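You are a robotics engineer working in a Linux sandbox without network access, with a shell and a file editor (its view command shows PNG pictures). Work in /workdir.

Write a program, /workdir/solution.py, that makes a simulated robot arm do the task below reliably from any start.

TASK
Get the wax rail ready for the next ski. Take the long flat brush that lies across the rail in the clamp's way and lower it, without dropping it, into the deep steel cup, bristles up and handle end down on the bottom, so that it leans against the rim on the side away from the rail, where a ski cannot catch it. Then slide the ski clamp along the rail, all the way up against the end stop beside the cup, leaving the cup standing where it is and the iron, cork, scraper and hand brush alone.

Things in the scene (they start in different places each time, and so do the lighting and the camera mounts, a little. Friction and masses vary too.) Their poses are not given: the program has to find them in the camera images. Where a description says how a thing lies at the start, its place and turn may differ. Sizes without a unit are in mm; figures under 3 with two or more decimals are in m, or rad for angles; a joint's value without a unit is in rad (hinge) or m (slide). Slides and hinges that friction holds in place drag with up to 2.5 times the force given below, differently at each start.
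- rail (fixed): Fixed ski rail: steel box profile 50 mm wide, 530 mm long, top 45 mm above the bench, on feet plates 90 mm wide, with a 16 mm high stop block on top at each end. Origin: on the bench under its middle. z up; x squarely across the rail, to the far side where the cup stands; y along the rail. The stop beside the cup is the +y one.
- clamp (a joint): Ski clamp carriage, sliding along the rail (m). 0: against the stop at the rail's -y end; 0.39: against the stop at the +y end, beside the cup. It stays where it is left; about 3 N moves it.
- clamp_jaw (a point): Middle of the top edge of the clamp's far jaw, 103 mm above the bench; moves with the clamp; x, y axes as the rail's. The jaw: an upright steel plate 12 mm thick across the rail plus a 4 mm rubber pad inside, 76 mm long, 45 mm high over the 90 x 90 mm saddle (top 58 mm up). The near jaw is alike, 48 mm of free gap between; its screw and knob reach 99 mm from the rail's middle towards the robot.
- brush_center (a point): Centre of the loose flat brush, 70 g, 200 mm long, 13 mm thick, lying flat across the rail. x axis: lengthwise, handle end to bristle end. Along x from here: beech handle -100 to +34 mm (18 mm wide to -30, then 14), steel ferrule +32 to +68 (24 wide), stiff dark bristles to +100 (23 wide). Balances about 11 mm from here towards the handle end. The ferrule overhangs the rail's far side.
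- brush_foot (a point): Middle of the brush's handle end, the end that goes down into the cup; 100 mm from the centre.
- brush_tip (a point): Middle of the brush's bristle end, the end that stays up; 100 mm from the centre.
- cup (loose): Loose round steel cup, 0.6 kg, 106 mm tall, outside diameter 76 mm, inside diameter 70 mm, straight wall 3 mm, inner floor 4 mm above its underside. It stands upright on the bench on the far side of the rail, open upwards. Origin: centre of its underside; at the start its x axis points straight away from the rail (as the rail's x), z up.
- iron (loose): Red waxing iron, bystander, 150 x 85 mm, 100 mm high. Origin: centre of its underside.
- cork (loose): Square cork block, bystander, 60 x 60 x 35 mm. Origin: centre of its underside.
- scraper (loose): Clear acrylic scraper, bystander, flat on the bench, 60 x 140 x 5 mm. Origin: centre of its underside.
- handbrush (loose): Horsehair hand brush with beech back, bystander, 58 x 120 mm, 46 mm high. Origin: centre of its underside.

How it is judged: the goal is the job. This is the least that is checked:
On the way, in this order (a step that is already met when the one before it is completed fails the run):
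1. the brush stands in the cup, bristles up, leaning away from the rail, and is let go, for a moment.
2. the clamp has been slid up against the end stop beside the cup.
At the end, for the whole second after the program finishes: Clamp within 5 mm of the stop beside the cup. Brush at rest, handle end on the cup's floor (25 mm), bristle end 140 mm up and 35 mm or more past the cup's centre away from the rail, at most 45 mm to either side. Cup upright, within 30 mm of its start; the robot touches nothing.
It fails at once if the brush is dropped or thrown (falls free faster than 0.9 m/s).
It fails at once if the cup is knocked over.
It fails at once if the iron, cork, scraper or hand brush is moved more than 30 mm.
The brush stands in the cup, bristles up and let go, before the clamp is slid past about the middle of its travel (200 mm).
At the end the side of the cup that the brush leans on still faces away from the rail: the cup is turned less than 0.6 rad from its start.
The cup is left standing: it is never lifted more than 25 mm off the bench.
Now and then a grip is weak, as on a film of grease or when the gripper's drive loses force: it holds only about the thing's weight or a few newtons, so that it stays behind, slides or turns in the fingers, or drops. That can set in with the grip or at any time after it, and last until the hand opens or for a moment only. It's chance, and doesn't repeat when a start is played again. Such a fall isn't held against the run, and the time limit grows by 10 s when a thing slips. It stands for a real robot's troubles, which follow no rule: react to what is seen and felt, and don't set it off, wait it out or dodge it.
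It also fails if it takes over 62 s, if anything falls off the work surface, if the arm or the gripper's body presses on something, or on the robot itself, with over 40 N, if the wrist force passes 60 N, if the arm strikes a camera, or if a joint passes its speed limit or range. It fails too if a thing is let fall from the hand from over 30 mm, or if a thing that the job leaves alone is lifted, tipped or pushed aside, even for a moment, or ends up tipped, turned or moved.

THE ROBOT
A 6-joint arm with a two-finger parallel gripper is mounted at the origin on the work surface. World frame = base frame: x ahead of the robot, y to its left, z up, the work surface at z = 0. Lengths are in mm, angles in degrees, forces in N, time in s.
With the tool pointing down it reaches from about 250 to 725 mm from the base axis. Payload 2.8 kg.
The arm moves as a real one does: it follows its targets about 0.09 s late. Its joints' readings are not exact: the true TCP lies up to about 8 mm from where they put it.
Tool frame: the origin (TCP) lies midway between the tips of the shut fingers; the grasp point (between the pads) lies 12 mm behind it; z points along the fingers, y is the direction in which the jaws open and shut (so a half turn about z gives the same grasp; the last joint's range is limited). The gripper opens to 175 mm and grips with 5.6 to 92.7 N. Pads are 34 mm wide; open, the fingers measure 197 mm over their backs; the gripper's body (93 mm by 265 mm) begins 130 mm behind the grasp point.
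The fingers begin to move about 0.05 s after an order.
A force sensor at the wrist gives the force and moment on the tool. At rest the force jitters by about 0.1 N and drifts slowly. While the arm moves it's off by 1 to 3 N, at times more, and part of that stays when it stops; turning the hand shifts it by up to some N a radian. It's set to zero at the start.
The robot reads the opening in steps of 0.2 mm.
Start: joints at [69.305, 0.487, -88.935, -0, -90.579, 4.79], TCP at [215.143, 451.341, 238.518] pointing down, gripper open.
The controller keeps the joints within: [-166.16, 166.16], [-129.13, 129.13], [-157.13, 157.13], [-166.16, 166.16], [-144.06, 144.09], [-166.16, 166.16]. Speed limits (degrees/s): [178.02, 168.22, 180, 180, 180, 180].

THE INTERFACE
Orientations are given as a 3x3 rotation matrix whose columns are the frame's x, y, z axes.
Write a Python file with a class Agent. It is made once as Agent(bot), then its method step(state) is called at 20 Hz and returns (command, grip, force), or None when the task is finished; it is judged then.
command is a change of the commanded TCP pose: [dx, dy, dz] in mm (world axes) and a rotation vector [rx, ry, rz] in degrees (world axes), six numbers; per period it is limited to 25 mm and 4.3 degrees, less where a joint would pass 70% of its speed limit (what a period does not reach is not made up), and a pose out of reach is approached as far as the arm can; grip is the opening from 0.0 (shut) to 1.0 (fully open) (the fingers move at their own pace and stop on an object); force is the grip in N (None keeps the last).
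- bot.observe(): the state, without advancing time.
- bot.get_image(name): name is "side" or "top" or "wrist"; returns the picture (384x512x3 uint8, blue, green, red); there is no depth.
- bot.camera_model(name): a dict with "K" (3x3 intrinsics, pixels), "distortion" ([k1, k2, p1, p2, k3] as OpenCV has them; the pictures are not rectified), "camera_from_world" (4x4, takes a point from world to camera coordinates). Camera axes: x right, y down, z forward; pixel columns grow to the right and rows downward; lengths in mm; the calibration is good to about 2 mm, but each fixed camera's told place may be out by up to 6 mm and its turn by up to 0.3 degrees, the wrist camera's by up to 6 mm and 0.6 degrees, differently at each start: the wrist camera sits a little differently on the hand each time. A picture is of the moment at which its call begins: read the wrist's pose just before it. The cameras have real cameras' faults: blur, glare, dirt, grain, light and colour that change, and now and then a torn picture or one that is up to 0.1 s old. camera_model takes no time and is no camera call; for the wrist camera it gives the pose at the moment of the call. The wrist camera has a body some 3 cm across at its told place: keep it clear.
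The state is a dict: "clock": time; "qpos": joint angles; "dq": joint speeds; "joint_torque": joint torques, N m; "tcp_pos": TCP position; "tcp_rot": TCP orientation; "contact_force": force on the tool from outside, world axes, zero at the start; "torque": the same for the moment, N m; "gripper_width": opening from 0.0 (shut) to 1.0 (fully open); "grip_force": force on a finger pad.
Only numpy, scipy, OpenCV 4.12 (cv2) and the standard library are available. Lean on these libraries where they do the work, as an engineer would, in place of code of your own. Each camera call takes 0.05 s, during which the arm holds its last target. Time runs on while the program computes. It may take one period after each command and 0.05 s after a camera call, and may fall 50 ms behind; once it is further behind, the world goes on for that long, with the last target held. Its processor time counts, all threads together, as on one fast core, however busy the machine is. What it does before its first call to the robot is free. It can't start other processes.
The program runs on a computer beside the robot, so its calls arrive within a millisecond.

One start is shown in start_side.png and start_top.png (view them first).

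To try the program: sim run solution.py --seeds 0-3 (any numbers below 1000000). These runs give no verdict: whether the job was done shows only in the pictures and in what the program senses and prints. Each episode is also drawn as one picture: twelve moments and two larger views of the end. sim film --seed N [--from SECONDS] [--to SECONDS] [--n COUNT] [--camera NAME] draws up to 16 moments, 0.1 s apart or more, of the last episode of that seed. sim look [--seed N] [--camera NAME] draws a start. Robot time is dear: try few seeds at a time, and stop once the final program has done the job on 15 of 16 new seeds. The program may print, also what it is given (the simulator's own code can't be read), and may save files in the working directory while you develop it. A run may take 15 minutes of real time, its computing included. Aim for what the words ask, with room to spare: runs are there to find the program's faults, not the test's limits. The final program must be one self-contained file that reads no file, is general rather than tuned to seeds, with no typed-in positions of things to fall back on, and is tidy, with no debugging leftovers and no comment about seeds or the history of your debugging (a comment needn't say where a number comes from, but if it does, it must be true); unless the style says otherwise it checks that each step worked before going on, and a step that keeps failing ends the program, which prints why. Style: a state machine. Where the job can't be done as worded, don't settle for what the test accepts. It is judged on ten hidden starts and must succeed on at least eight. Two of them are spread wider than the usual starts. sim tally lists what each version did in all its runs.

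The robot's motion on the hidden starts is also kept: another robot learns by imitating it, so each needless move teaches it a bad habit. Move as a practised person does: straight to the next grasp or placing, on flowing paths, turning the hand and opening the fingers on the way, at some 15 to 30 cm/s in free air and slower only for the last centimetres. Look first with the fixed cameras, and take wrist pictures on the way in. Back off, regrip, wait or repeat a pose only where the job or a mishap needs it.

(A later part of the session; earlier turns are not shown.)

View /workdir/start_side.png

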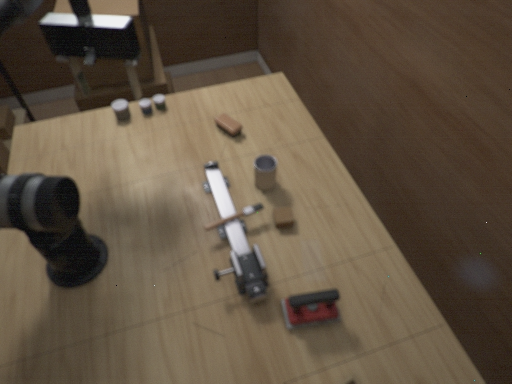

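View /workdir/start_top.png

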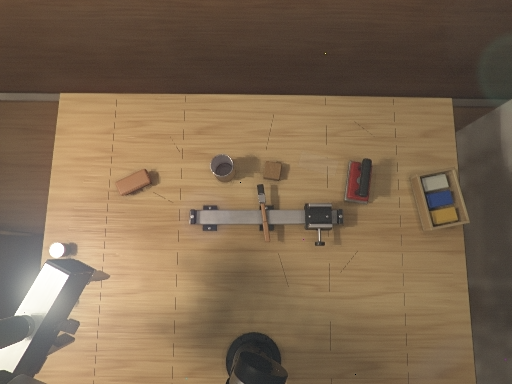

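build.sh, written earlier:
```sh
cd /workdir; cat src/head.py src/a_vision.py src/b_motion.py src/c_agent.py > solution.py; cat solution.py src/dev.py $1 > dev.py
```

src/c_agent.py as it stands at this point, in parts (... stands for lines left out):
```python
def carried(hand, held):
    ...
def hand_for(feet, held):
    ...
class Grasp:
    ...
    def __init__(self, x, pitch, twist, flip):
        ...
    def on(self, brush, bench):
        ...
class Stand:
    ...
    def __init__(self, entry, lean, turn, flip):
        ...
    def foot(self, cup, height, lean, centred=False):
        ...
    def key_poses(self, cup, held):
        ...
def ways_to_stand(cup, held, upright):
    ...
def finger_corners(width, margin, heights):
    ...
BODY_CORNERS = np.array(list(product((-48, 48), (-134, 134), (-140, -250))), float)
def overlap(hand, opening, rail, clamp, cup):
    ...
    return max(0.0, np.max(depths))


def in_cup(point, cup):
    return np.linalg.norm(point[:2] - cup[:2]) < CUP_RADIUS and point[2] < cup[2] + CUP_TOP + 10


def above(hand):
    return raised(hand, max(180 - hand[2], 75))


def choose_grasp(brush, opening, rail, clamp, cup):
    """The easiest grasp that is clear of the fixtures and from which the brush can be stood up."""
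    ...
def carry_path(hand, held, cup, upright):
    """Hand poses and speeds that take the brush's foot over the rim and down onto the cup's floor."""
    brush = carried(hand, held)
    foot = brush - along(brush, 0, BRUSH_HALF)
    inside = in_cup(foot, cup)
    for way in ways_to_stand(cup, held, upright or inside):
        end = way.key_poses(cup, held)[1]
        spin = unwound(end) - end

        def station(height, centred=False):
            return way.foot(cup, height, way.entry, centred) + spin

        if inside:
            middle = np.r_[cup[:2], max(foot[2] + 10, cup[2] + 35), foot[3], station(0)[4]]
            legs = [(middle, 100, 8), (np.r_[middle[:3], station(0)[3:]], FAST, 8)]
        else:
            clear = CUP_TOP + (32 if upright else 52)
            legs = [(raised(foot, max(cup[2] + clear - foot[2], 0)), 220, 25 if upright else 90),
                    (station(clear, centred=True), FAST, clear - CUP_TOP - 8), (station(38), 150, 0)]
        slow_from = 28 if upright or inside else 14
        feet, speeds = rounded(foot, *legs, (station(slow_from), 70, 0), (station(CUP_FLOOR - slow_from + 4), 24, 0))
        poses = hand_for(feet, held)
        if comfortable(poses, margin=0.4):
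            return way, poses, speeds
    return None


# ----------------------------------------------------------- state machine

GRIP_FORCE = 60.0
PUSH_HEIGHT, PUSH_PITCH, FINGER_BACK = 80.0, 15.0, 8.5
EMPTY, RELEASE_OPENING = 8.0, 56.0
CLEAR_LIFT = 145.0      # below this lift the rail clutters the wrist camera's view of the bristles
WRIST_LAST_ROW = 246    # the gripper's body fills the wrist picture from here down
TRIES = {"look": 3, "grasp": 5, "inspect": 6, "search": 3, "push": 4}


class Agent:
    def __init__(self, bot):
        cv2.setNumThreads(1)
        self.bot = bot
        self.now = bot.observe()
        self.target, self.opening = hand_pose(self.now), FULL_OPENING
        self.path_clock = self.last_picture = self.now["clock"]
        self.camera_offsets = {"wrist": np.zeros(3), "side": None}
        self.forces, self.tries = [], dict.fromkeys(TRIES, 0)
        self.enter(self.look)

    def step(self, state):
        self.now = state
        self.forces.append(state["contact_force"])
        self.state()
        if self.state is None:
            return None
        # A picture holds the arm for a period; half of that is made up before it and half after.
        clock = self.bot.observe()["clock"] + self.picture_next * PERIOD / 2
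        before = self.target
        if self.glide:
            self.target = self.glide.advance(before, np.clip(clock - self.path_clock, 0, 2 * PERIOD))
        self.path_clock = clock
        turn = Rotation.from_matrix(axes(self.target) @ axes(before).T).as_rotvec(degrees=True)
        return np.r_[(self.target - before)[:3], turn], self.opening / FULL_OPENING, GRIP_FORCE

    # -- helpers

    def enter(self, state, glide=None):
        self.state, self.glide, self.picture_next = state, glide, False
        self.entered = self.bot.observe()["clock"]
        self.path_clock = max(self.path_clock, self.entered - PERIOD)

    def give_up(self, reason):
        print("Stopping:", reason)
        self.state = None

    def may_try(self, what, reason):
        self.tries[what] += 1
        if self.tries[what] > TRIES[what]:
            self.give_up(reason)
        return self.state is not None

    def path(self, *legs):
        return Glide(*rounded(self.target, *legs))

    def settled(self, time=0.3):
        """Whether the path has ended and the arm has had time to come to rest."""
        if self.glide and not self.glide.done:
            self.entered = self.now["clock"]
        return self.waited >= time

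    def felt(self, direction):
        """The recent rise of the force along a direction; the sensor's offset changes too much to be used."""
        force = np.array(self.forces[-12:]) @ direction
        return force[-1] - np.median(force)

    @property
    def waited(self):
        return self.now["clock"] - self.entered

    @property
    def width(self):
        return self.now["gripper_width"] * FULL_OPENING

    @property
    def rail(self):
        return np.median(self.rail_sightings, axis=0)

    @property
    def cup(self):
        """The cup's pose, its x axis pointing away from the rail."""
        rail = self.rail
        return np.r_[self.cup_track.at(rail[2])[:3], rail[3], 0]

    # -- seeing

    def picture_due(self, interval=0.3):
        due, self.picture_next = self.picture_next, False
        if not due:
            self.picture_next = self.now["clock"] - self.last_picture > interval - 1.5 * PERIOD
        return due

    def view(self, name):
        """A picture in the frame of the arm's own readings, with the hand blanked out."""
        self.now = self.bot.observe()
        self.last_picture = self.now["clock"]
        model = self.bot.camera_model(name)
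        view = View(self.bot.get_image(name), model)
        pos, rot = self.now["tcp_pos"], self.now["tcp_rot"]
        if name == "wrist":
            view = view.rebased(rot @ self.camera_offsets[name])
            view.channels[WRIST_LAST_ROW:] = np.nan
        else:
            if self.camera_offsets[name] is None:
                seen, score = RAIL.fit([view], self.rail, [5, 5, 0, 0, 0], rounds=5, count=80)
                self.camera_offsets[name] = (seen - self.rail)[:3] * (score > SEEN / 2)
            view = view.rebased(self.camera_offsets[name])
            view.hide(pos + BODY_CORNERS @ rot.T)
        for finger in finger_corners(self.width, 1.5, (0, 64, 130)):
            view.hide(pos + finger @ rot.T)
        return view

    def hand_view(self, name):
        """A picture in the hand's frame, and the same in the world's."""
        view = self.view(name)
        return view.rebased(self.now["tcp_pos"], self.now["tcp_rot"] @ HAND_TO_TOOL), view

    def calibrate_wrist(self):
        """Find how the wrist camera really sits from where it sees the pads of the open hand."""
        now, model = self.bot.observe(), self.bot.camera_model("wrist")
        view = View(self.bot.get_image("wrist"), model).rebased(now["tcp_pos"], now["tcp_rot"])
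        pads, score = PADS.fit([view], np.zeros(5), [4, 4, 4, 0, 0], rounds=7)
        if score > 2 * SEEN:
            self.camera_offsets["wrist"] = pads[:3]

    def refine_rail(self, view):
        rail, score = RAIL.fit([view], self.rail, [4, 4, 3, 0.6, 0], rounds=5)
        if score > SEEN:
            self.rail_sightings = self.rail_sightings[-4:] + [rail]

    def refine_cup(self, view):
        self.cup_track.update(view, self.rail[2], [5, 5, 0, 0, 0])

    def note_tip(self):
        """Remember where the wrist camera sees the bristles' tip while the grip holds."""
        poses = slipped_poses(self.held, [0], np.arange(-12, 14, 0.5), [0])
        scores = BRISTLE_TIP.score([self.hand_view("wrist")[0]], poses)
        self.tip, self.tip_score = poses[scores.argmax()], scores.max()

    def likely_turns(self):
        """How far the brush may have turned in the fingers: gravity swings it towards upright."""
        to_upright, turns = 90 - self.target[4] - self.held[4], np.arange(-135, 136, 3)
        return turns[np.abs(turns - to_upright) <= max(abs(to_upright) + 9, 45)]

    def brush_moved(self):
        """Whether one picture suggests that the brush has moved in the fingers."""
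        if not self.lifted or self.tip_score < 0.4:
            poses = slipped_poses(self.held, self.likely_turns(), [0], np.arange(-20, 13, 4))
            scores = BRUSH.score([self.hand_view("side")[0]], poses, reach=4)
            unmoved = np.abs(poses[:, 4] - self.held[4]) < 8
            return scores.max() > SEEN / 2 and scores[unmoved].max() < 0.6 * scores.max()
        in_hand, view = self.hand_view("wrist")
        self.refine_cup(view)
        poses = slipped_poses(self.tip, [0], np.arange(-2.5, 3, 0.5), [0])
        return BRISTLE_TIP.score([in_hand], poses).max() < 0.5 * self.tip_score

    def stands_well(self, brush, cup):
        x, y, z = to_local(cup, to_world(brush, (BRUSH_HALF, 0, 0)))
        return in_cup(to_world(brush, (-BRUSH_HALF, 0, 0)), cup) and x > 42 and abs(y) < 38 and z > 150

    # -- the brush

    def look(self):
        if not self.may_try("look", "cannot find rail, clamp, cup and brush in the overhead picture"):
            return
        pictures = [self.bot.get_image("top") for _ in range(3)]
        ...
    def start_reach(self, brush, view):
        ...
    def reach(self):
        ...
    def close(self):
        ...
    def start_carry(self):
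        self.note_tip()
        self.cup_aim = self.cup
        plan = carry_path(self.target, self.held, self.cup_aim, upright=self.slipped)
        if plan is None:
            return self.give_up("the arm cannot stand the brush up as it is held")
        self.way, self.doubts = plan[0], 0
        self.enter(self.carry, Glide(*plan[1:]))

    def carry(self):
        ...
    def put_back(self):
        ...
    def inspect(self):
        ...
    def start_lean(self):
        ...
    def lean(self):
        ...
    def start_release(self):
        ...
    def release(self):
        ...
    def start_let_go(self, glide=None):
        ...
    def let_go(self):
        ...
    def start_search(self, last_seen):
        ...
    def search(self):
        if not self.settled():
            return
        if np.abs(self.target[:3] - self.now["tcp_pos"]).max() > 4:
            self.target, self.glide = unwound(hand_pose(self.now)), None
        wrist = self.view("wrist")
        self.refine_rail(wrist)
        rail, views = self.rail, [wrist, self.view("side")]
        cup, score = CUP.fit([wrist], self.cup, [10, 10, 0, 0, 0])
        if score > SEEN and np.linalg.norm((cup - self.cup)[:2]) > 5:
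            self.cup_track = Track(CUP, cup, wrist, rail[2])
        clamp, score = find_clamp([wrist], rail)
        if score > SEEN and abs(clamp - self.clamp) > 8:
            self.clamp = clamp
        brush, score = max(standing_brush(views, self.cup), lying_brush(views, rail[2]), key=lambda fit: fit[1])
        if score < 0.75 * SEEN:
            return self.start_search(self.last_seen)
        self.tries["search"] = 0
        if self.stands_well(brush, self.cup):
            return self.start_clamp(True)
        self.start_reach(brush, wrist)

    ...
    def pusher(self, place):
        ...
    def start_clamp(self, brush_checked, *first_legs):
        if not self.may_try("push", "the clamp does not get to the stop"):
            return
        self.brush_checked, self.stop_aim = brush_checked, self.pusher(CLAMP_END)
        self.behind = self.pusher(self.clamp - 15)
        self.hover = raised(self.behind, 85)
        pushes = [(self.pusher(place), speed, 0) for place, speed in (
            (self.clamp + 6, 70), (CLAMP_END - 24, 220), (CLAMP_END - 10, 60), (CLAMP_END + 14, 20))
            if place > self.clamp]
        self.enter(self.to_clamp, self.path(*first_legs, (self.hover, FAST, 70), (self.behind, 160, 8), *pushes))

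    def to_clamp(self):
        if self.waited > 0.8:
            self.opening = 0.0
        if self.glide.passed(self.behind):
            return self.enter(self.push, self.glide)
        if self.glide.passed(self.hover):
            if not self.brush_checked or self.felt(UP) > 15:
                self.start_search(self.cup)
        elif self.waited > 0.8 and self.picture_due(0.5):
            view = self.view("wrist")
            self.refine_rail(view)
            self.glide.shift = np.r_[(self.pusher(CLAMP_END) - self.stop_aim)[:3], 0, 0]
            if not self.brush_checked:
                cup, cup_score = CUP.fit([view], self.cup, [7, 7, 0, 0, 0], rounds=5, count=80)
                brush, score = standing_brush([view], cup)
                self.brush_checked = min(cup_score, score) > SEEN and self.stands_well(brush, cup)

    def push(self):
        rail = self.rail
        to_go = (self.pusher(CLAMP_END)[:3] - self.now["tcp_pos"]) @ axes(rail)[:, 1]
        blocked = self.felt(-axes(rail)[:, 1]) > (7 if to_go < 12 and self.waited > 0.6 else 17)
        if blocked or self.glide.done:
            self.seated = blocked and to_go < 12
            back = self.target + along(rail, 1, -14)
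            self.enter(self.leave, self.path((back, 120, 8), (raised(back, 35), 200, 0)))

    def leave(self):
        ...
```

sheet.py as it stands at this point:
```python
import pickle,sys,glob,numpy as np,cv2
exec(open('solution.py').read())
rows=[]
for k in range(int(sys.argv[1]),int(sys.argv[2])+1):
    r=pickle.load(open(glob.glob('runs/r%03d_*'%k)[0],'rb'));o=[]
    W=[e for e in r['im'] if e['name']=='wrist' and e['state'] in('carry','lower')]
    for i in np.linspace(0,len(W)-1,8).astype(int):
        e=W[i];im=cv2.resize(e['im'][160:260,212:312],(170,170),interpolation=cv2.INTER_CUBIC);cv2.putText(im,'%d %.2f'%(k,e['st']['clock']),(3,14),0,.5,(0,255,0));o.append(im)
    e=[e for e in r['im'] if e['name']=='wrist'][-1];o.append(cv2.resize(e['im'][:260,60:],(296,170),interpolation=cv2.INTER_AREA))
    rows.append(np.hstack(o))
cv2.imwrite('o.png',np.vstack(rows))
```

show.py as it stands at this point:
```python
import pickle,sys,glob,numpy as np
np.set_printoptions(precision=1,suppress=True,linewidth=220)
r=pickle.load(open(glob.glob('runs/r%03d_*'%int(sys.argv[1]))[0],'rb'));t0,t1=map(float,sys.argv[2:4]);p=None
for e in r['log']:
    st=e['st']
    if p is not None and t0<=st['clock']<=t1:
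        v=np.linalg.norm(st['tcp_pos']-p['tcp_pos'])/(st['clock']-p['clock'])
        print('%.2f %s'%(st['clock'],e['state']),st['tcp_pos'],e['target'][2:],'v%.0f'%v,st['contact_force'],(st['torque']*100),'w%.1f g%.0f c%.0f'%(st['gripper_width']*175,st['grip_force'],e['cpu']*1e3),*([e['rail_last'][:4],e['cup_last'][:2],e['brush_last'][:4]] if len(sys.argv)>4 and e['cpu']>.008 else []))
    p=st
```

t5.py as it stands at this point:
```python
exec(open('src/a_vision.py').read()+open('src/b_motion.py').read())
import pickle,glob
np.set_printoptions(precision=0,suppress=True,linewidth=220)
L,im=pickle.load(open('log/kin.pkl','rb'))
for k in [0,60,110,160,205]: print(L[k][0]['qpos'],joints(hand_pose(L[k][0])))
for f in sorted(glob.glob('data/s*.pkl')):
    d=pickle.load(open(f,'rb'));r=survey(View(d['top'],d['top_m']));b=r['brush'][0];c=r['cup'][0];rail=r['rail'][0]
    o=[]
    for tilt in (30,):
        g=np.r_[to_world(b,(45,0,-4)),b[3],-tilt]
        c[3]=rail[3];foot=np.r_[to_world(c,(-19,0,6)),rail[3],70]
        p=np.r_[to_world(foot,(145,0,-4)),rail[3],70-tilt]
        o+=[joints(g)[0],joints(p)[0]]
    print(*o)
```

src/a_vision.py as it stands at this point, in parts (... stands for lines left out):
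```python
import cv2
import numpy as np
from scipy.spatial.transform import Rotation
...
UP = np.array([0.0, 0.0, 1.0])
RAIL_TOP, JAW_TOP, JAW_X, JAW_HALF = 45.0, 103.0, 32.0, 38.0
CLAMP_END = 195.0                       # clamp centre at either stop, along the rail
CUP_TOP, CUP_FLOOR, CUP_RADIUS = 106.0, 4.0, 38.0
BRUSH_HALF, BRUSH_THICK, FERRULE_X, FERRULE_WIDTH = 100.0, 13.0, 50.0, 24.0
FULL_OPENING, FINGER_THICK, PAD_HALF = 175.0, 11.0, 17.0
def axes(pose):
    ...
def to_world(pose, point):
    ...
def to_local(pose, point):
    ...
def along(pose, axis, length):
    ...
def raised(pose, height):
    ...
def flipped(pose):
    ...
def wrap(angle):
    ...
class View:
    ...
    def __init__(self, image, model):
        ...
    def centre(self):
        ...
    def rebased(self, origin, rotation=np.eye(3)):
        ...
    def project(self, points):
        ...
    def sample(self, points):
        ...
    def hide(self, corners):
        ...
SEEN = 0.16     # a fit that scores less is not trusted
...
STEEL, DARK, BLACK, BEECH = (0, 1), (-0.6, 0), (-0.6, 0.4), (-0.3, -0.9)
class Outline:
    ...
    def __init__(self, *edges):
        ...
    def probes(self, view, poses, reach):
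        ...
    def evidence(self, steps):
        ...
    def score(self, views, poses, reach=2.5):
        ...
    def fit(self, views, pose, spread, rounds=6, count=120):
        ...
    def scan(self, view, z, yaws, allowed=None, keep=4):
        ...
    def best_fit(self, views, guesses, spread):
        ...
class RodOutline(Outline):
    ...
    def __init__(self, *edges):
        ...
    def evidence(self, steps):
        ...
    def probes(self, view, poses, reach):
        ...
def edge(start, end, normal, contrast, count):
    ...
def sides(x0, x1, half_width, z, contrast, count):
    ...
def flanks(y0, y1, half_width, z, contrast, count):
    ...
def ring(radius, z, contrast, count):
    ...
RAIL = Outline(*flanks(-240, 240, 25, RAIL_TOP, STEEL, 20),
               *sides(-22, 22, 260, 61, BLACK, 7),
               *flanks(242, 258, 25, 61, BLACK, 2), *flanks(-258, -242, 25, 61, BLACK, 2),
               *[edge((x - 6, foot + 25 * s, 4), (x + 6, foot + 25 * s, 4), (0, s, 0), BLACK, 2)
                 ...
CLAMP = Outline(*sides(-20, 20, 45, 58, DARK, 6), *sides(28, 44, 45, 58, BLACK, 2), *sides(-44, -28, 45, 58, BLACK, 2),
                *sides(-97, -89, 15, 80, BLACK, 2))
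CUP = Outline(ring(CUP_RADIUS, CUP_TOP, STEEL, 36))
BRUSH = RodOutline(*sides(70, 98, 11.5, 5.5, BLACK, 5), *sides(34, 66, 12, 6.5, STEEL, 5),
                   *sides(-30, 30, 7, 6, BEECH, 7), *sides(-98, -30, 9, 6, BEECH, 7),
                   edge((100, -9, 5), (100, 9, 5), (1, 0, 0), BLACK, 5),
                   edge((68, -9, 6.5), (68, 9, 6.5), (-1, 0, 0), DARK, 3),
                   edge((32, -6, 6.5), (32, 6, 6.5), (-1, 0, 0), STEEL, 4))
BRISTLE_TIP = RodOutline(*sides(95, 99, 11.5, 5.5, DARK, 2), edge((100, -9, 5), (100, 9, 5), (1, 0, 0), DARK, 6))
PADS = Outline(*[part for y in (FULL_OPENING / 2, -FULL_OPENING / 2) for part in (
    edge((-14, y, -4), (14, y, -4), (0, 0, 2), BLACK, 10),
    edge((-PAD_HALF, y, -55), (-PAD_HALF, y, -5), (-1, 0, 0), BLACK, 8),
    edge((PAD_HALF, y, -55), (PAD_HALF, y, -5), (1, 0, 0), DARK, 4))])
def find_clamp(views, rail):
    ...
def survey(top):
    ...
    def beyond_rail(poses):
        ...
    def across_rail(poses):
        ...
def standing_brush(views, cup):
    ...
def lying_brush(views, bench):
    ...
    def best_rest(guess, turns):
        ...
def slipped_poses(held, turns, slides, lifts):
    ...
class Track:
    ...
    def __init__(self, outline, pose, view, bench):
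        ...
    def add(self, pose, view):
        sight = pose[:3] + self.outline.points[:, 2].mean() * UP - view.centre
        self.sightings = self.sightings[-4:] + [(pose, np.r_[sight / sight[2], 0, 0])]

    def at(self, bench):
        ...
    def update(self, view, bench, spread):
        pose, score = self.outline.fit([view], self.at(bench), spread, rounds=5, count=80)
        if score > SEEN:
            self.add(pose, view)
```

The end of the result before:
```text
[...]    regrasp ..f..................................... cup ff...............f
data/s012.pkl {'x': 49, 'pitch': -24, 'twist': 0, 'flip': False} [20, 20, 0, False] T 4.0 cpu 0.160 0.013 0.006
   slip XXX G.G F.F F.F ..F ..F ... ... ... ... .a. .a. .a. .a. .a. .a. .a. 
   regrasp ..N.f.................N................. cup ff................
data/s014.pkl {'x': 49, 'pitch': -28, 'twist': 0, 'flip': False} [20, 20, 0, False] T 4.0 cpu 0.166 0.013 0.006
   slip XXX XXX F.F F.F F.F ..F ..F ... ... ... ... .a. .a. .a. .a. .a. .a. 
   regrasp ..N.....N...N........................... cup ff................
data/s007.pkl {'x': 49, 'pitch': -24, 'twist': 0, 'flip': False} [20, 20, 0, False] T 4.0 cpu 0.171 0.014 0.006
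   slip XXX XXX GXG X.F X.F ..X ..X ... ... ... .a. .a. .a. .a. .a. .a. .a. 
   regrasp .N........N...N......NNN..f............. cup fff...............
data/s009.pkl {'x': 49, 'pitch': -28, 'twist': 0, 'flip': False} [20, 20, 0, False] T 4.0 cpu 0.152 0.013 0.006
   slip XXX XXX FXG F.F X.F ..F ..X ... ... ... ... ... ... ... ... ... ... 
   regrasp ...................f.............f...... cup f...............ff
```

```bash
cd /workdir; python3 - <<'E'
s=open('src/c_agent.py').read()
s=s.replace('''        if plan is None:
            return self.give_up(''','''        if plan is None and self.target[4] < 0:
            # A hand that is tilted back cannot reach high enough; straighten it on the way up.
            high = np.r_[self.target[:2], max(self.target[2], 285), self.target[3], 5]
            halfway = np.r_[high[:2], max(self.target[2], 205), high[3], 0.6 * self.target[4]]
            return self.enter(self.inspect, self.path((halfway, 200, 30), (high, 200, 0)))
        if plan is None:
            return self.give_up(''')
open('src/c_agent.py','w').write(s)
E
sh build.sh; sim run dev.py --seeds 12-15 | grep -v -e printed; python3 show.py 12 0 20 | awk '{printf "%s %s ", $1, substr($2,1,3); for(i=1;i<=NF;i++) if($i ~ /^v[0-9]/ || $i ~ /^c[0-9]/) printf "%s ", $i; if(NR%8==0) print ""; else printf "| "}'
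```

```text
seed 12: ran (15.09 s, 0.24 s of it while the program computed)
  peaks (forces smoothed over 0.04 s; joint_speed as a share of its limit): {'wrist_N': 17.82, 'joint_speed': 0.44}
    0.00 reach w 174.9 {'x': 49, 'pitch': -24, 'twist': 0, 'flip': False} brush [532.  -86.8  51.5   7.7   0. ]
    4.09 carry w 23.8 [20, 20, 0, False] held [-44.7  -0.  -14.    0.   24. ] tip 0.49 bench -3.3
    7.79 release w 23.8 foot [-16.2   0.1   3. ] left 0.3
        standing_brush [663.9  53.   90.5   6.5  61.8] 0.27 tip [ 68.3  -3.8 181.9]
    13.14 leave w 0.5 seated True togo 1.5
    13.69 END w 0.5 
    log /workdir/runs/r015_22305.pkl
seed 13: ran (14.87 s, 0.23 s of it while the program computed)
  peaks (forces smoothed over 0.04 s; joint_speed as a share of its limit): {'wrist_N': 16.7, 'joint_speed': 0.43}
    0.00 reach w 174.9 {'x': 49, 'pitch': -28, 'twist': 0, 'flip': False} brush [511.5 -37.8  51.5  12.2   0. ]
    3.88 carry w 23.8 [20, 20, 0, False] held [-43.3  -0.  -17.    0.   28. ] tip 0.43 bench -0.3
    7.58 release w 23.8 foot [-17.3   1.5   2.2] left 0.3
        standing_brush [686.4  55.1 101.5 -19.3  75.7] 0.37 tip [ 50.5  -8.5 198.7]
    12.93 leave w 0.5 seated True togo 0.6
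    13.47 END w 0.5 
    log /workdir/runs/r012_22307.pkl
seed 14: ran (14.68 s, 0.23 s of it while the program computed)
  peaks (forces smoothed over 0.04 s; joint_speed as a share of its limit): {'wrist_N': 20.06, 'joint_speed': 0.43}
    0.00 reach w 174.9 {'x': 49, 'pitch': -28, 'twist': 0, 'flip': False} brush [520.2 -32.5  51.5   7.6   0. ]
    3.93 carry w 23.8 [20, 20, 0, False] held [-43.3   0.  -16.9   0.   28. ] tip 0.62 bench -2.7
    7.63 release w 23.8 foot [-17.8   1.2   1.8] left 0.3
        standing_brush [664.3 109.2  91.1   5.   60.2] 0.31 tip [ 71.    1.8 180.6]
    12.73 leave w 0.5 seated True togo 2.3
    13.28 END w 0.5 
    log /workdir/runs/r013_22309.pkl
seed 15: ran (14.59 s, 0.24 s of it while the program computed)
  peaks (forces smoothed over 0.04 s; joint_speed as a share of its limit): {'wrist_N': 19.28, 'joint_speed': 0.44}
    0.00 reach w 174.9 {'x': 49, 'pitch': -24, 'twist': 0, 'flip': False} brush [537.3  30.6  51.5  14.4   0. ]
    3.74 carry w 23.8 [20, 20, 0, False] held [-44.7   0.  -14.    0.   24. ] tip 0.64 bench -3.2
    7.44 release w 23.8 foot [-17.8   0.3   2.5] left 0.4
        standing_brush [677.5 207.4  90.6  10.7  62.2] 0.25 tip [ 67.8  -2.5 182.3]
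    12.64 leave w 0.5 seated True togo 1.1
    13.19 END w 0.5 
    log /workdir/runs/r014_22313.pkl
seed 12 drawn, picture: /workdir/pics/film_33_12.png
seed 13 drawn, picture: /workdir/pics/film_33_13.png
seed 14 drawn, picture: /workdir/pics/film_33_14.png
seed 15 drawn, picture: /workdir/pics/film_33_15.png
4 run
0.47 rea v0 c2 | 0.53 rea v5 c3 | 0.57 rea v22 c1 | 0.62 rea v53 c5 | 0.68 rea v103 c2 | 0.72 rea v152 c2 | 0.78 rea v192 c2 | 0.82 rea v220 c2 
0.88 rea v243 c3 | 0.93 rea v254 c3 | 0.97 rea v255 c2 | 1.02 rea v254 c3 | 1.07 rea v252 c3 | 1.12 rea v251 c5 | 1.18 rea v249 c3 | 1.23 rea v248 c3 
1.27 rea v249 c2 | 1.32 rea v251 c5 | 1.38 rea v251 c3 | 1.43 rea v245 c2 | 1.48 rea v244 c3 | 1.52 rea v250 c2 | 1.57 rea v251 c2 | 1.62 rea v250 c3 
1.68 rea v250 c2 | 1.73 rea v250 c5 | 1.77 rea v250 c5 | 1.82 rea v251 c3 | 1.88 rea v253 c84 | 1.98 rea v257 c2 | 2.02 rea v217 c3 | 2.08 rea v272 c2 
2.12 rea v280 c6 | 2.17 rea v271 c82 | 2.27 rea v266 c6 | 2.33 rea v217 c4 | 2.38 rea v269 c3 | 2.42 rea v276 c5 | 2.48 rea v268 c89 | 2.58 rea v266 c4 
2.62 rea v207 c5 | 2.67 rea v257 c5 | 2.73 rea v269 c4 | 2.77 rea v264 c86 | 2.88 rea v266 c5 | 2.92 rea v210 c3 | 2.98 rea v256 c4 | 3.02 rea v266 c7 
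3.08 rea v273 c92 | 3.17 rea v263 c6 | 3.23 rea v191 c4 | 3.27 rea v196 c4 | 3.33 rea v189 c3 | 3.38 rea v177 c3 | 3.42 rea v168 c3 | 3.48 rea v144 c2 
3.52 rea v117 c3 | 3.58 rea v95 c3 | 3.62 rea v71 c3 | 3.67 clo v46 c0 | 3.73 clo v23 c1 | 3.77 clo v8 c1 | 3.83 clo v6 c2 | 3.88 clo v7 c78 
3.98 car v3 c5 | 4.03 car v1 c7 | 4.08 car v2 c10 | 4.12 car v40 c7 | 4.17 car v103 c69 | 4.28 car v185 c5 | 4.33 car v205 c5 | 4.38 car v241 c4 
4.42 car v245 c3 | 4.47 car v235 c53 | 4.58 car v221 c6 | 4.62 car v168 c4 | 4.67 car v182 c3 | 4.72 car v190 c6 | 4.78 car v205 c63 | 4.88 car v195 c7 
4.92 car v148 c3 | 4.97 car v159 c3 | 5.03 car v168 c6 | 5.08 car v184 c52 | 5.17 car v185 c5 | 5.22 car v179 c6 | 5.28 car v183 c6 | 5.33 car v176 c6 
5.38 car v186 c47 | 5.47 car v173 c6 | 5.53 car v172 c4 | 5.58 car v166 c3 | 5.62 car v150 c5 | 5.67 car v159 c61 | 5.78 car v141 c5 | 5.83 car v153 c2 
5.88 car v142 c6 | 5.92 car v107 c6 | 5.97 car v92 c48 | 6.08 car v95 c6 | 6.12 car v110 c5 | 6.17 car v193 c6 | 6.22 car v237 c6 | 6.28 car v193 c50 
6.38 car v136 c4 | 6.42 car v98 c5 | 6.47 car v143 c5 | 6.53 car v167 c7 | 6.58 car v163 c51 | 6.67 car v164 c5 | 6.72 car v115 c3 | 6.78 car v123 c6 
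6.83 car v115 c2 | 6.88 car v90 c46 | 6.97 car v78 c7 | 7.03 car v58 c7 | 7.08 car v66 c2 | 7.12 car v70 c3 | 7.17 car v57 c44 | 7.28 car v29 c3 
7.33 car v12 c6 | 7.38 car v17 c6 | 7.42 car v24 c3 | 7.47 car v27 c58 | 7.58 car v18 c3 | 7.62 rel v11 c1 | 7.67 rel v27 c1 | 7.72 rel v34 c1 
7.78 rel v16 c16 | 7.83 to_ v2 c5 | 7.88 to_ v6 c4 | 7.92 to_ v26 c4 | 7.97 to_ v67 c2 | 8.03 to_ v108 c5 | 8.07 to_ v151 c5 | 8.12 to_ v186 c1 
8.18 to_ v205 c5 | 8.22 to_ v208 c4 | 8.28 to_ v203 c4 | 8.32 to_ v191 c5 | 8.38 to_ v184 c1 | 8.43 to_ v186 c3 | 8.47 to_ v197 c4 | 8.53 to_ v214 c5 
8.57 to_ v226 c6 | 8.62 to_ v246 c3 | 8.68 to_ v264 c91 | 8.78 to_ v274 c2 | 8.82 to_ v219 c5 | 8.88 to_ v265 c2 | 8.93 to_ v275 c3 | 8.97 to_ v269 c3 
9.03 to_ v265 c4 | 9.07 to_ v262 c3 | 9.12 to_ v262 c3 | 9.18 to_ v264 c51 | 9.28 to_ v269 c3 | 9.32 to_ v217 c4 | 9.38 to_ v263 c5 | 9.43 to_ v275 c4 
9.47 to_ v269 c4 | 9.53 to_ v263 c5 | 9.57 to_ v261 c1 | 9.62 to_ v261 c2 | 9.68 to_ v263 c51 | 9.78 to_ v261 c2 | 9.82 to_ v219 c5 | 9.88 to_ v248 c5 
9.93 to_ v252 c1 | 9.97 to_ v244 c4 | 10.03 to_ v218 c6 | 10.07 to_ v207 c5 | 10.12 to_ v189 c6 | 10.18 to_ v166 c3 | 10.22 to_ v147 c4 | 10.28 to_ v127 c4 
10.32 pus v100 c6 | 10.38 pus v104 c5 | 10.43 pus v105 c6 | 10.47 pus v95 c2 | 10.53 pus v57 c3 | 10.57 pus v69 c6 | 10.62 pus v94 c3 | 10.68 pus v126 c6 
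10.72 pus v166 c2 | 10.78 pus v202 c3 | 10.82 pus v223 c2 | 10.88 pus v228 c6 | 10.93 pus v226 c3 | 10.97 pus v223 c5 | 11.03 pus v221 c4 | 11.07 pus v220 c2 
11.12 pus v221 c3 | 11.18 pus v220 c5 | 11.22 pus v220 c3 | 11.28 pus v220 c2 | 11.32 pus v220 c2 | 11.38 pus v220 c4 | 11.43 pus v220 c5 | 11.47 pus v220 c4 
11.53 pus v220 c4 | 11.57 pus v220 c5 | 11.62 pus v220 c5 | 11.68 pus v220 c2 | 11.72 pus v220 c2 | 11.78 pus v220 c5 | 11.82 pus v220 c3 | 11.88 pus v220 c7 
11.93 pus v222 c3 | 11.97 pus v221 c2 | 12.03 pus v217 c5 | 12.07 pus v217 c4 | 12.12 pus v216 c5 | 12.18 pus v198 c5 | 12.22 pus v166 c3 | 12.28 pus v124 c4 
12.32 pus v87 c3 | 12.38 pus v64 c4 | 12.43 pus v57 c4 | 12.47 pus v52 c2 | 12.53 pus v48 c3 | 12.57 pus v39 c5 | 12.62 pus v30 c4 | 12.68 pus v22 c5 
12.72 pus v18 c5 | 12.78 pus v18 c3 | 12.82 pus v19 c2 | 12.88 pus v19 c3 | 12.93 pus v1 c7 | 12.97 lea v1 c2 | 13.03 lea v0 c3 | 13.07 lea v3 c1 
13.12 lea v15 c4 | 13.18 lea v62 c3 | 13.22 lea v90 c4 | 13.28 lea v100 c1 | 13.32 lea v141 c2 | 13.38 lea v165 c2 | 13.43 lea v141 c3 | 13.47 lea v87 c0
```

```bash
cd /workdir; cat > sheet.py <<'E'
import pickle,sys,glob,numpy as np,cv2
rows=[]
for k in range(int(sys.argv[1]),int(sys.argv[2])+1):
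    r=pickle.load(open(glob.glob('runs/r%03d_*'%k)[0],'rb'));o=[]
    W=[e for e in r['im'] if e['name']=='wrist' and e['state'] in('carry','close')]
    for i in np.linspace(0,len(W)-1,4).astype(int):
        e=W[i];im=cv2.resize(e['im'][160:260,212:312],(200,200),interpolation=cv2.INTER_CUBIC);cv2.putText(im,'%d %.2f'%(k,e['st']['clock']),(3,14),0,.5,(0,255,0));o.append(im)
    e=[e for e in r['im'] if e['name']=='wrist'][-1];o.append(cv2.resize(e['im'][:260,60:],(348,200),interpolation=cv2.INTER_AREA))
    e=[e for e in r['im'] if e['name']=='top'][-1];o.append(cv2.resize(e['im'][110:250,130:400],(386,200),interpolation=cv2.INTER_CUBIC))
    rows.append(np.hstack(o))
cv2.imwrite('o.png',np.vstack(rows))
E
python3 sheet.py 12 15; python3 - <<'E'
import pickle,glob,numpy as np
np.set_printoptions(precision=1,suppress=True,linewidth=220)
for k in range(12,16):
    r=pickle.load(open(glob.glob('/workdir/runs/r%03d_*'%k)[0],'rb'));L=r['log']
    print(k,L[-1]['tip']-L[-1]['held'],''.join(str(int(e['doubts'])) for e in L if e['state']=='carry'),L[-1]['cam'])
    p=None
    for e in L:
        x=np.r_[e['rail_last'][:4],e['cup_last'][:2],e['brush_last'][[0,1,3]]]
        if p is None or abs(x-p).max()>0: print('   %.2f'%e['st']['clock'],x)
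        p=x
E
```

View /workdir/o.png

```text
12 [-2.6  0.  -1.4  0.   0. ] 0000000000000000000000000000000000000000000000000000000000000 {'wrist': array([ 1. ,  2.7, -2.1]), 'side': array([-1.8,  2. ,  0. ])}
   0.00 [488.5 -59.6   0.   -4.1 672.4  68.3 511.5 -37.8  12.2]
   1.88 [484.6 -68.9   0.5  -3.  668.2  57.6 506.8 -47.9   9.5]
   2.17 [482.9 -70.5   1.3  -3.7 666.2  57.8 505.4 -49.1  11. ]
   2.48 [482.8 -71.3  -0.3  -3.6 665.2  57.7 503.  -49.7  11.4]
   2.77 [481.2 -72.6  -2.3  -4.2 665.2  57.4 501.9 -47.6  10.6]
   3.08 [482.3 -72.6  -1.7  -3.7 664.9  58.4 501.2 -47.4  11.3]
   5.08 [482.3 -72.6  -1.7  -3.7 664.7  57.3 501.2 -47.4  11.3]
   5.38 [482.3 -72.6  -1.7  -3.7 664.6  57.7 501.2 -47.4  11.3]
   5.67 [482.3 -72.6  -1.7  -3.7 663.3  58.8 501.2 -47.4  11.3]
   9.68 [476.7 -70.2  -7.8  -3.4 663.3  58.8 501.2 -47.4  11.3]
13 [-3.5  0.  -1.9  0.   0. ] 0000000000000000000000000000000000000000000000000000000000000 {'wrist': array([-1.4,  0.1,  0. ]), 'side': array([ 4.2, -1. ,  0. ])}
   0.00 [510.7 -65.5   0.    7.  651.9 124.4 520.2 -32.5   7.6]
   1.88 [509.4 -75.4  -4.9   7.5 652.6 113.6 519.1 -42.7   5.8]
   2.18 [508.1 -76.8  -1.7   7.4 650.6 113.8 519.5 -41.7   5.8]
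   2.48 [507.7 -75.7  -2.3   7.  650.  112.9 517.5 -42.7   6.7]
   2.78 [506.7 -77.1  -4.2   6.8 649.7 113.7 516.1 -40.7   5.9]
   3.08 [505.7 -76.   -3.7   6.6 648.3 115.7 514.4 -40.3   6.2]
   3.38 [508.7 -76.   -2.7   7.5 647.6 117.  514.8 -40.    6.8]
   5.13 [508.7 -76.   -2.7   7.5 658.1 125.  514.8 -40.    6.8]
   5.43 [508.7 -76.   -2.7   7.5 649.6 115.4 514.8 -40.    6.8]
   5.73 [508.7 -76.   -2.7   7.5 649.  114.3 514.8 -40.    6.8]
   9.73 [496.9 -91.2  -5.8   7.4 649.  114.3 514.8 -40.    6.8]
14 [-1.8  0.  -0.8  0.   0. ] 0000000000000000000000000000000000000000000000000000000000000 {'wrist': array([ 1.2, -6.7, -3.3]), 'side': array([6. , 4.5, 0. ])}
   0.00 [532.5   0.5   0.   13.2 662.7 210.3 537.3  30.6  14.4]
   1.74 [530.4  -8.1  -3.4  14.2 659.1 202.7 532.   23.9  12.1]
   2.04 [528.5  -8.1  -1.6  13.7 658.2 202.2 531.6  25.3  11.7]
   2.34 [527.9  -7.2  -2.4  13.5 658.2 201.3 531.2  25.3  11.9]
   2.64 [528.2  -7.7  -3.2  13.4 658.7 201.6 529.8  25.4  12. ]
   2.94 [533.3  -8.7 -13.2  13.1 670.3 185.6 541.7  20.5  11.1]
   4.94 [533.3  -8.7 -13.2  13.1 657.  203.  541.7  20.5  11.1]
   5.24 [533.3  -8.7 -13.2  13.1 656.6 204.2 541.7  20.5  11.1]
   5.54 [533.3  -8.7 -13.2  13.1 655.4 201.5 541.7  20.5  11.1]
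   9.49 [524.   -5.1  -5.4  13.9 655.4 201.5 541.7  20.5  11.1]
15 [-2.3  0.  -1.   0.   0. ] 0000000000000000000000000000000000000000000000000000000000000 {'wrist': array([ 2.6, -2.1, -3.5]), 'side': array([4. , 6.9, 0. ])}
   0.00 [511.8 -80.    0.    7.8 649.8  71.8 532.  -86.8   7.7]
   2.09 [ 508.2  -73.3    6.3    7.8  649.    52.9  529.6 -102.6    5.2]
   2.39 [509.  -89.9  -1.    8.4 646.9  61.2 529.5 -95.7   5.9]
   2.69 [509.2 -91.3  -3.3   8.4 647.2  60.6 531.3 -97.2   7.2]
   2.99 [507.4 -91.7  -3.5   8.3 647.5  60.4 529.1 -94.7   5.3]
   3.29 [512.9 -95.8 -10.1   7.8 653.4  51.9 534.  -97.9   5.2]
   5.29 [512.9 -95.8 -10.1   7.8 645.2  62.  534.  -97.9   5.2]
   5.59 [512.9 -95.8 -10.1   7.8 644.9  61.8 534.  -97.9   5.2]
   5.89 [512.9 -95.8 -10.1   7.8 648.8  61.2 534.  -97.9   5.2]
   9.84 [505.9 -87.6  -5.3   8.8 648.8  61.2 534.  -97.9   5.2]
```

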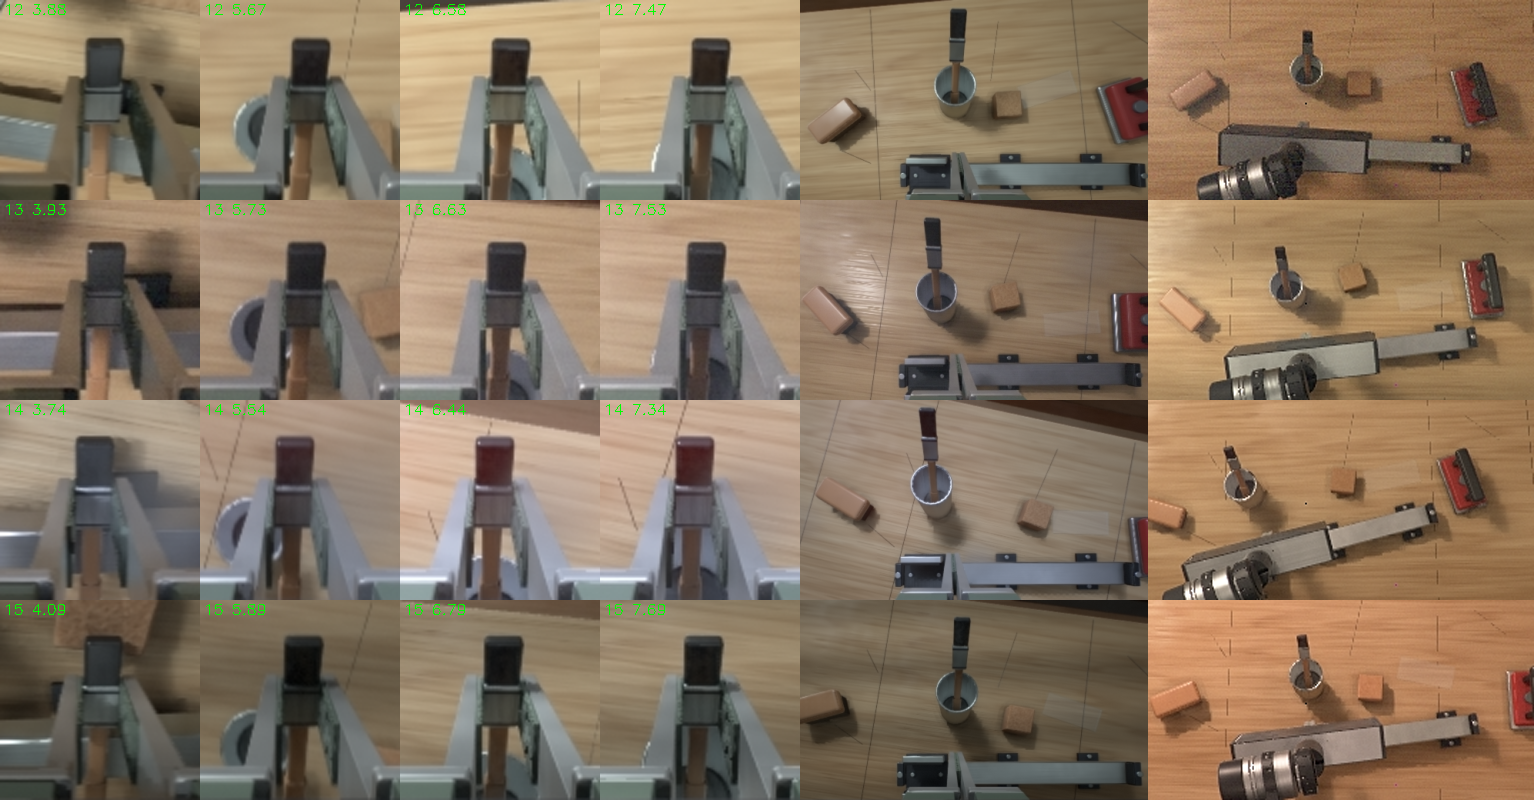

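```bash
cd /workdir; python3 - <<'E'
s=open('src/c_agent.py').read()
s=s.replace("self.tip_score < 0.4","self.tip_score < 0.3").replace("x > 42 and","x > 40 and")
s=s.replace('''        rail, score = RAIL.fit([view], self.rail, [4, 4, 3, 0.6, 0], rounds=5)
        if score > SEEN:
            self.rail_sightings = self.rail_sightings[-4:] + [rail]''','''        doubt = 2 if len(self.rail_sightings) < 3 else 1
        rail, score = RAIL.fit([view], self.rail, [4 * doubt, 4 * doubt, 3, 0.6, 0], rounds=5)
        if score > SEEN:
            self.rail_sightings = self.rail_sightings[-4:] + [rail]''')
a=s.index("        elif self.waited > 0.8 and self.picture_due(0.5):");b=s.index("    def push(self)")
s=s[:a]+'''        elif not self.brush_checked and self.waited > 0.8 and self.picture_due():
            view = self.view("wrist")
            cup, cup_score = CUP.fit([view], self.cup, [7, 7, 0, 0, 0], rounds=5, count=80)
            brush, score = standing_brush([view], cup)
            self.brush_checked = min(cup_score, score) > SEEN and stands_well(brush, cup)

'''+s[b:]
s=s.replace("self.brush_checked, self.stop_aim = brush_checked, self.pusher(CLAMP_END)","self.brush_checked = brush_checked")
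a=s.index("    def stands_well");b=s.index("    # -- the brush")
s=s[:a]+s[b:]
s=s.replace("self.stands_well","stands_well").replace('''def above(hand)''','''def stands_well(brush, cup):
    x, y, z = to_local(cup, to_world(brush, (BRUSH_HALF, 0, 0)))
    return in_cup(to_world(brush, (-BRUSH_HALF, 0, 0)), cup) and x > 40 and abs(y) < 38 and z > 150


def above(hand)''')
open('src/c_agent.py','w').write(s)
s=open('src/a_vision.py').read()
s=s.replace("self.sightings[-4:] + [(pose","self.sightings[-5:] + [(pose")
s=s.replace('''        pose, score = self.outline.fit([view], self.at(bench), spread, rounds=5, count=80)''','''        doubt = 2 if len(self.sightings) < 3 else 1
        pose, score = self.outline.fit([view], self.at(bench), np.multiply(spread, (doubt, doubt, 1, 1, 1)), 5, 80)''')
open('src/a_vision.py','w').write(s)
E
cat > src/h1.py <<'E'

def _post(s, st, r):
    if r is None or s.rec['cur'] != 'carry': return r
    if not hasattr(s, '_t0'): s._t0 = st['clock']
    t = st['clock'] - s._t0 - 1.2
    if t > 0 and s.tries['grasp'] == 1 and not s.slipped and not s.tries['inspect']:
        w = 22.0 + t * 2.0
        print('   t %.2f cmd %.2f w %.1f gf %.2f doubts %d' % (t, w, st['gripper_width'] * 175, st['grip_force'], s.doubts))
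        return r[0], w / 175, 5.6
    return r
E
sh build.sh src/h1.py; sim run dev.py --seeds 16
```

```text
seed 16: ran (16.13 s, 0.53 s of it while the program computed)
  peaks (forces smoothed over 0.04 s; joint_speed as a share of its limit): {'wrist_N': 14.65, 'joint_speed': 0.42}
  printed:
    0.00 reach w 174.9 {'x': 49, 'pitch': -24, 'twist': 0, 'flip': False} brush [524.5 -70.2  51.5  -2.1   0. ]
    4.14 carry w 23.8 [20, 20, 0, False] held [-44.6   0.  -14.4   0.   24. ] tip 0.59 bench -2.8
       t 0.00 cmd 22.00 w 23.6 gf 60.00 doubts 0
       t 0.05 cmd 22.10 w 24.0 gf 5.60 doubts 0
       t 0.10 cmd 22.20 w 24.0 gf 5.60 doubts 0
       t 0.15 cmd 22.30 w 24.0 gf 5.60 doubts 0
       t 0.20 cmd 22.40 w 24.0 gf 5.60 doubts 0
       t 0.30 cmd 22.60 w 24.0 gf 5.60 doubts 0
       t 0.35 cmd 22.70 w 24.0 gf 5.60 doubts 0
       t 0.40 cmd 22.80 w 24.0 gf 5.60 doubts 0
       t 0.45 cmd 22.90 w 24.0 gf 5.60 doubts 0
       t 0.50 cmd 23.00 w 24.0 gf 5.60 doubts 0
       t 0.60 cmd 23.20 w 24.0 gf 5.60 doubts 0
       t 0.65 cmd 23.30 w 24.0 gf 5.60 doubts 0
       t 0.70 cmd 23.40 w 24.0 gf 5.60 doubts 0
       t 0.75 cmd 23.50 w 24.0 gf 5.60 doubts 0
       t 0.80 cmd 23.60 w 24.0 gf 5.60 doubts 0
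       t 0.90 cmd 23.80 w 24.0 gf 5.60 doubts 0
       t 0.95 cmd 23.90 w 24.0 gf 5.60 doubts 0
       t 1.00 cmd 24.00 w 24.0 gf 5.60 doubts 0
       t 1.05 cmd 24.10 w 24.0 gf 3.81 doubts 0
       t 1.10 cmd 24.20 w 24.0 gf 0.36 doubts 0
       t 1.20 cmd 24.40 w 24.0 gf 0.00 doubts 0
       t 1.25 cmd 24.50 w 24.3 gf 0.00 doubts 0
       t 1.30 cmd 24.60 w 24.3 gf 0.00 doubts 0
       t 1.35 cmd 24.70 w 24.5 gf 0.00 doubts 0
       t 1.40 cmd 24.80 w 24.5 gf 0.00 doubts 1
       t 1.50 cmd 25.00 w 24.7 gf 0.00 doubts 1
       t 1.55 cmd 25.10 w 24.7 gf 0.00 doubts 2
    6.99 inspect w 24.7 
    7.29 let_go w 3.2 
    7.54 search w 40.9 
        standing_brush [686.   58.8  91.1  11.1  63.3] 0.32 tip [ 64.8   1.9 183.2]
        lying_brush [686.   58.5  92.8  11.1  63. ] 0.33 
    14.18 leave w 0.5 seated True togo 0.7
    14.73 END w 0.5 
    log /workdir/runs/r016_29675.pkl
seed 16 drawn, picture: /workdir/pics/film_34_16.png
1 run
```

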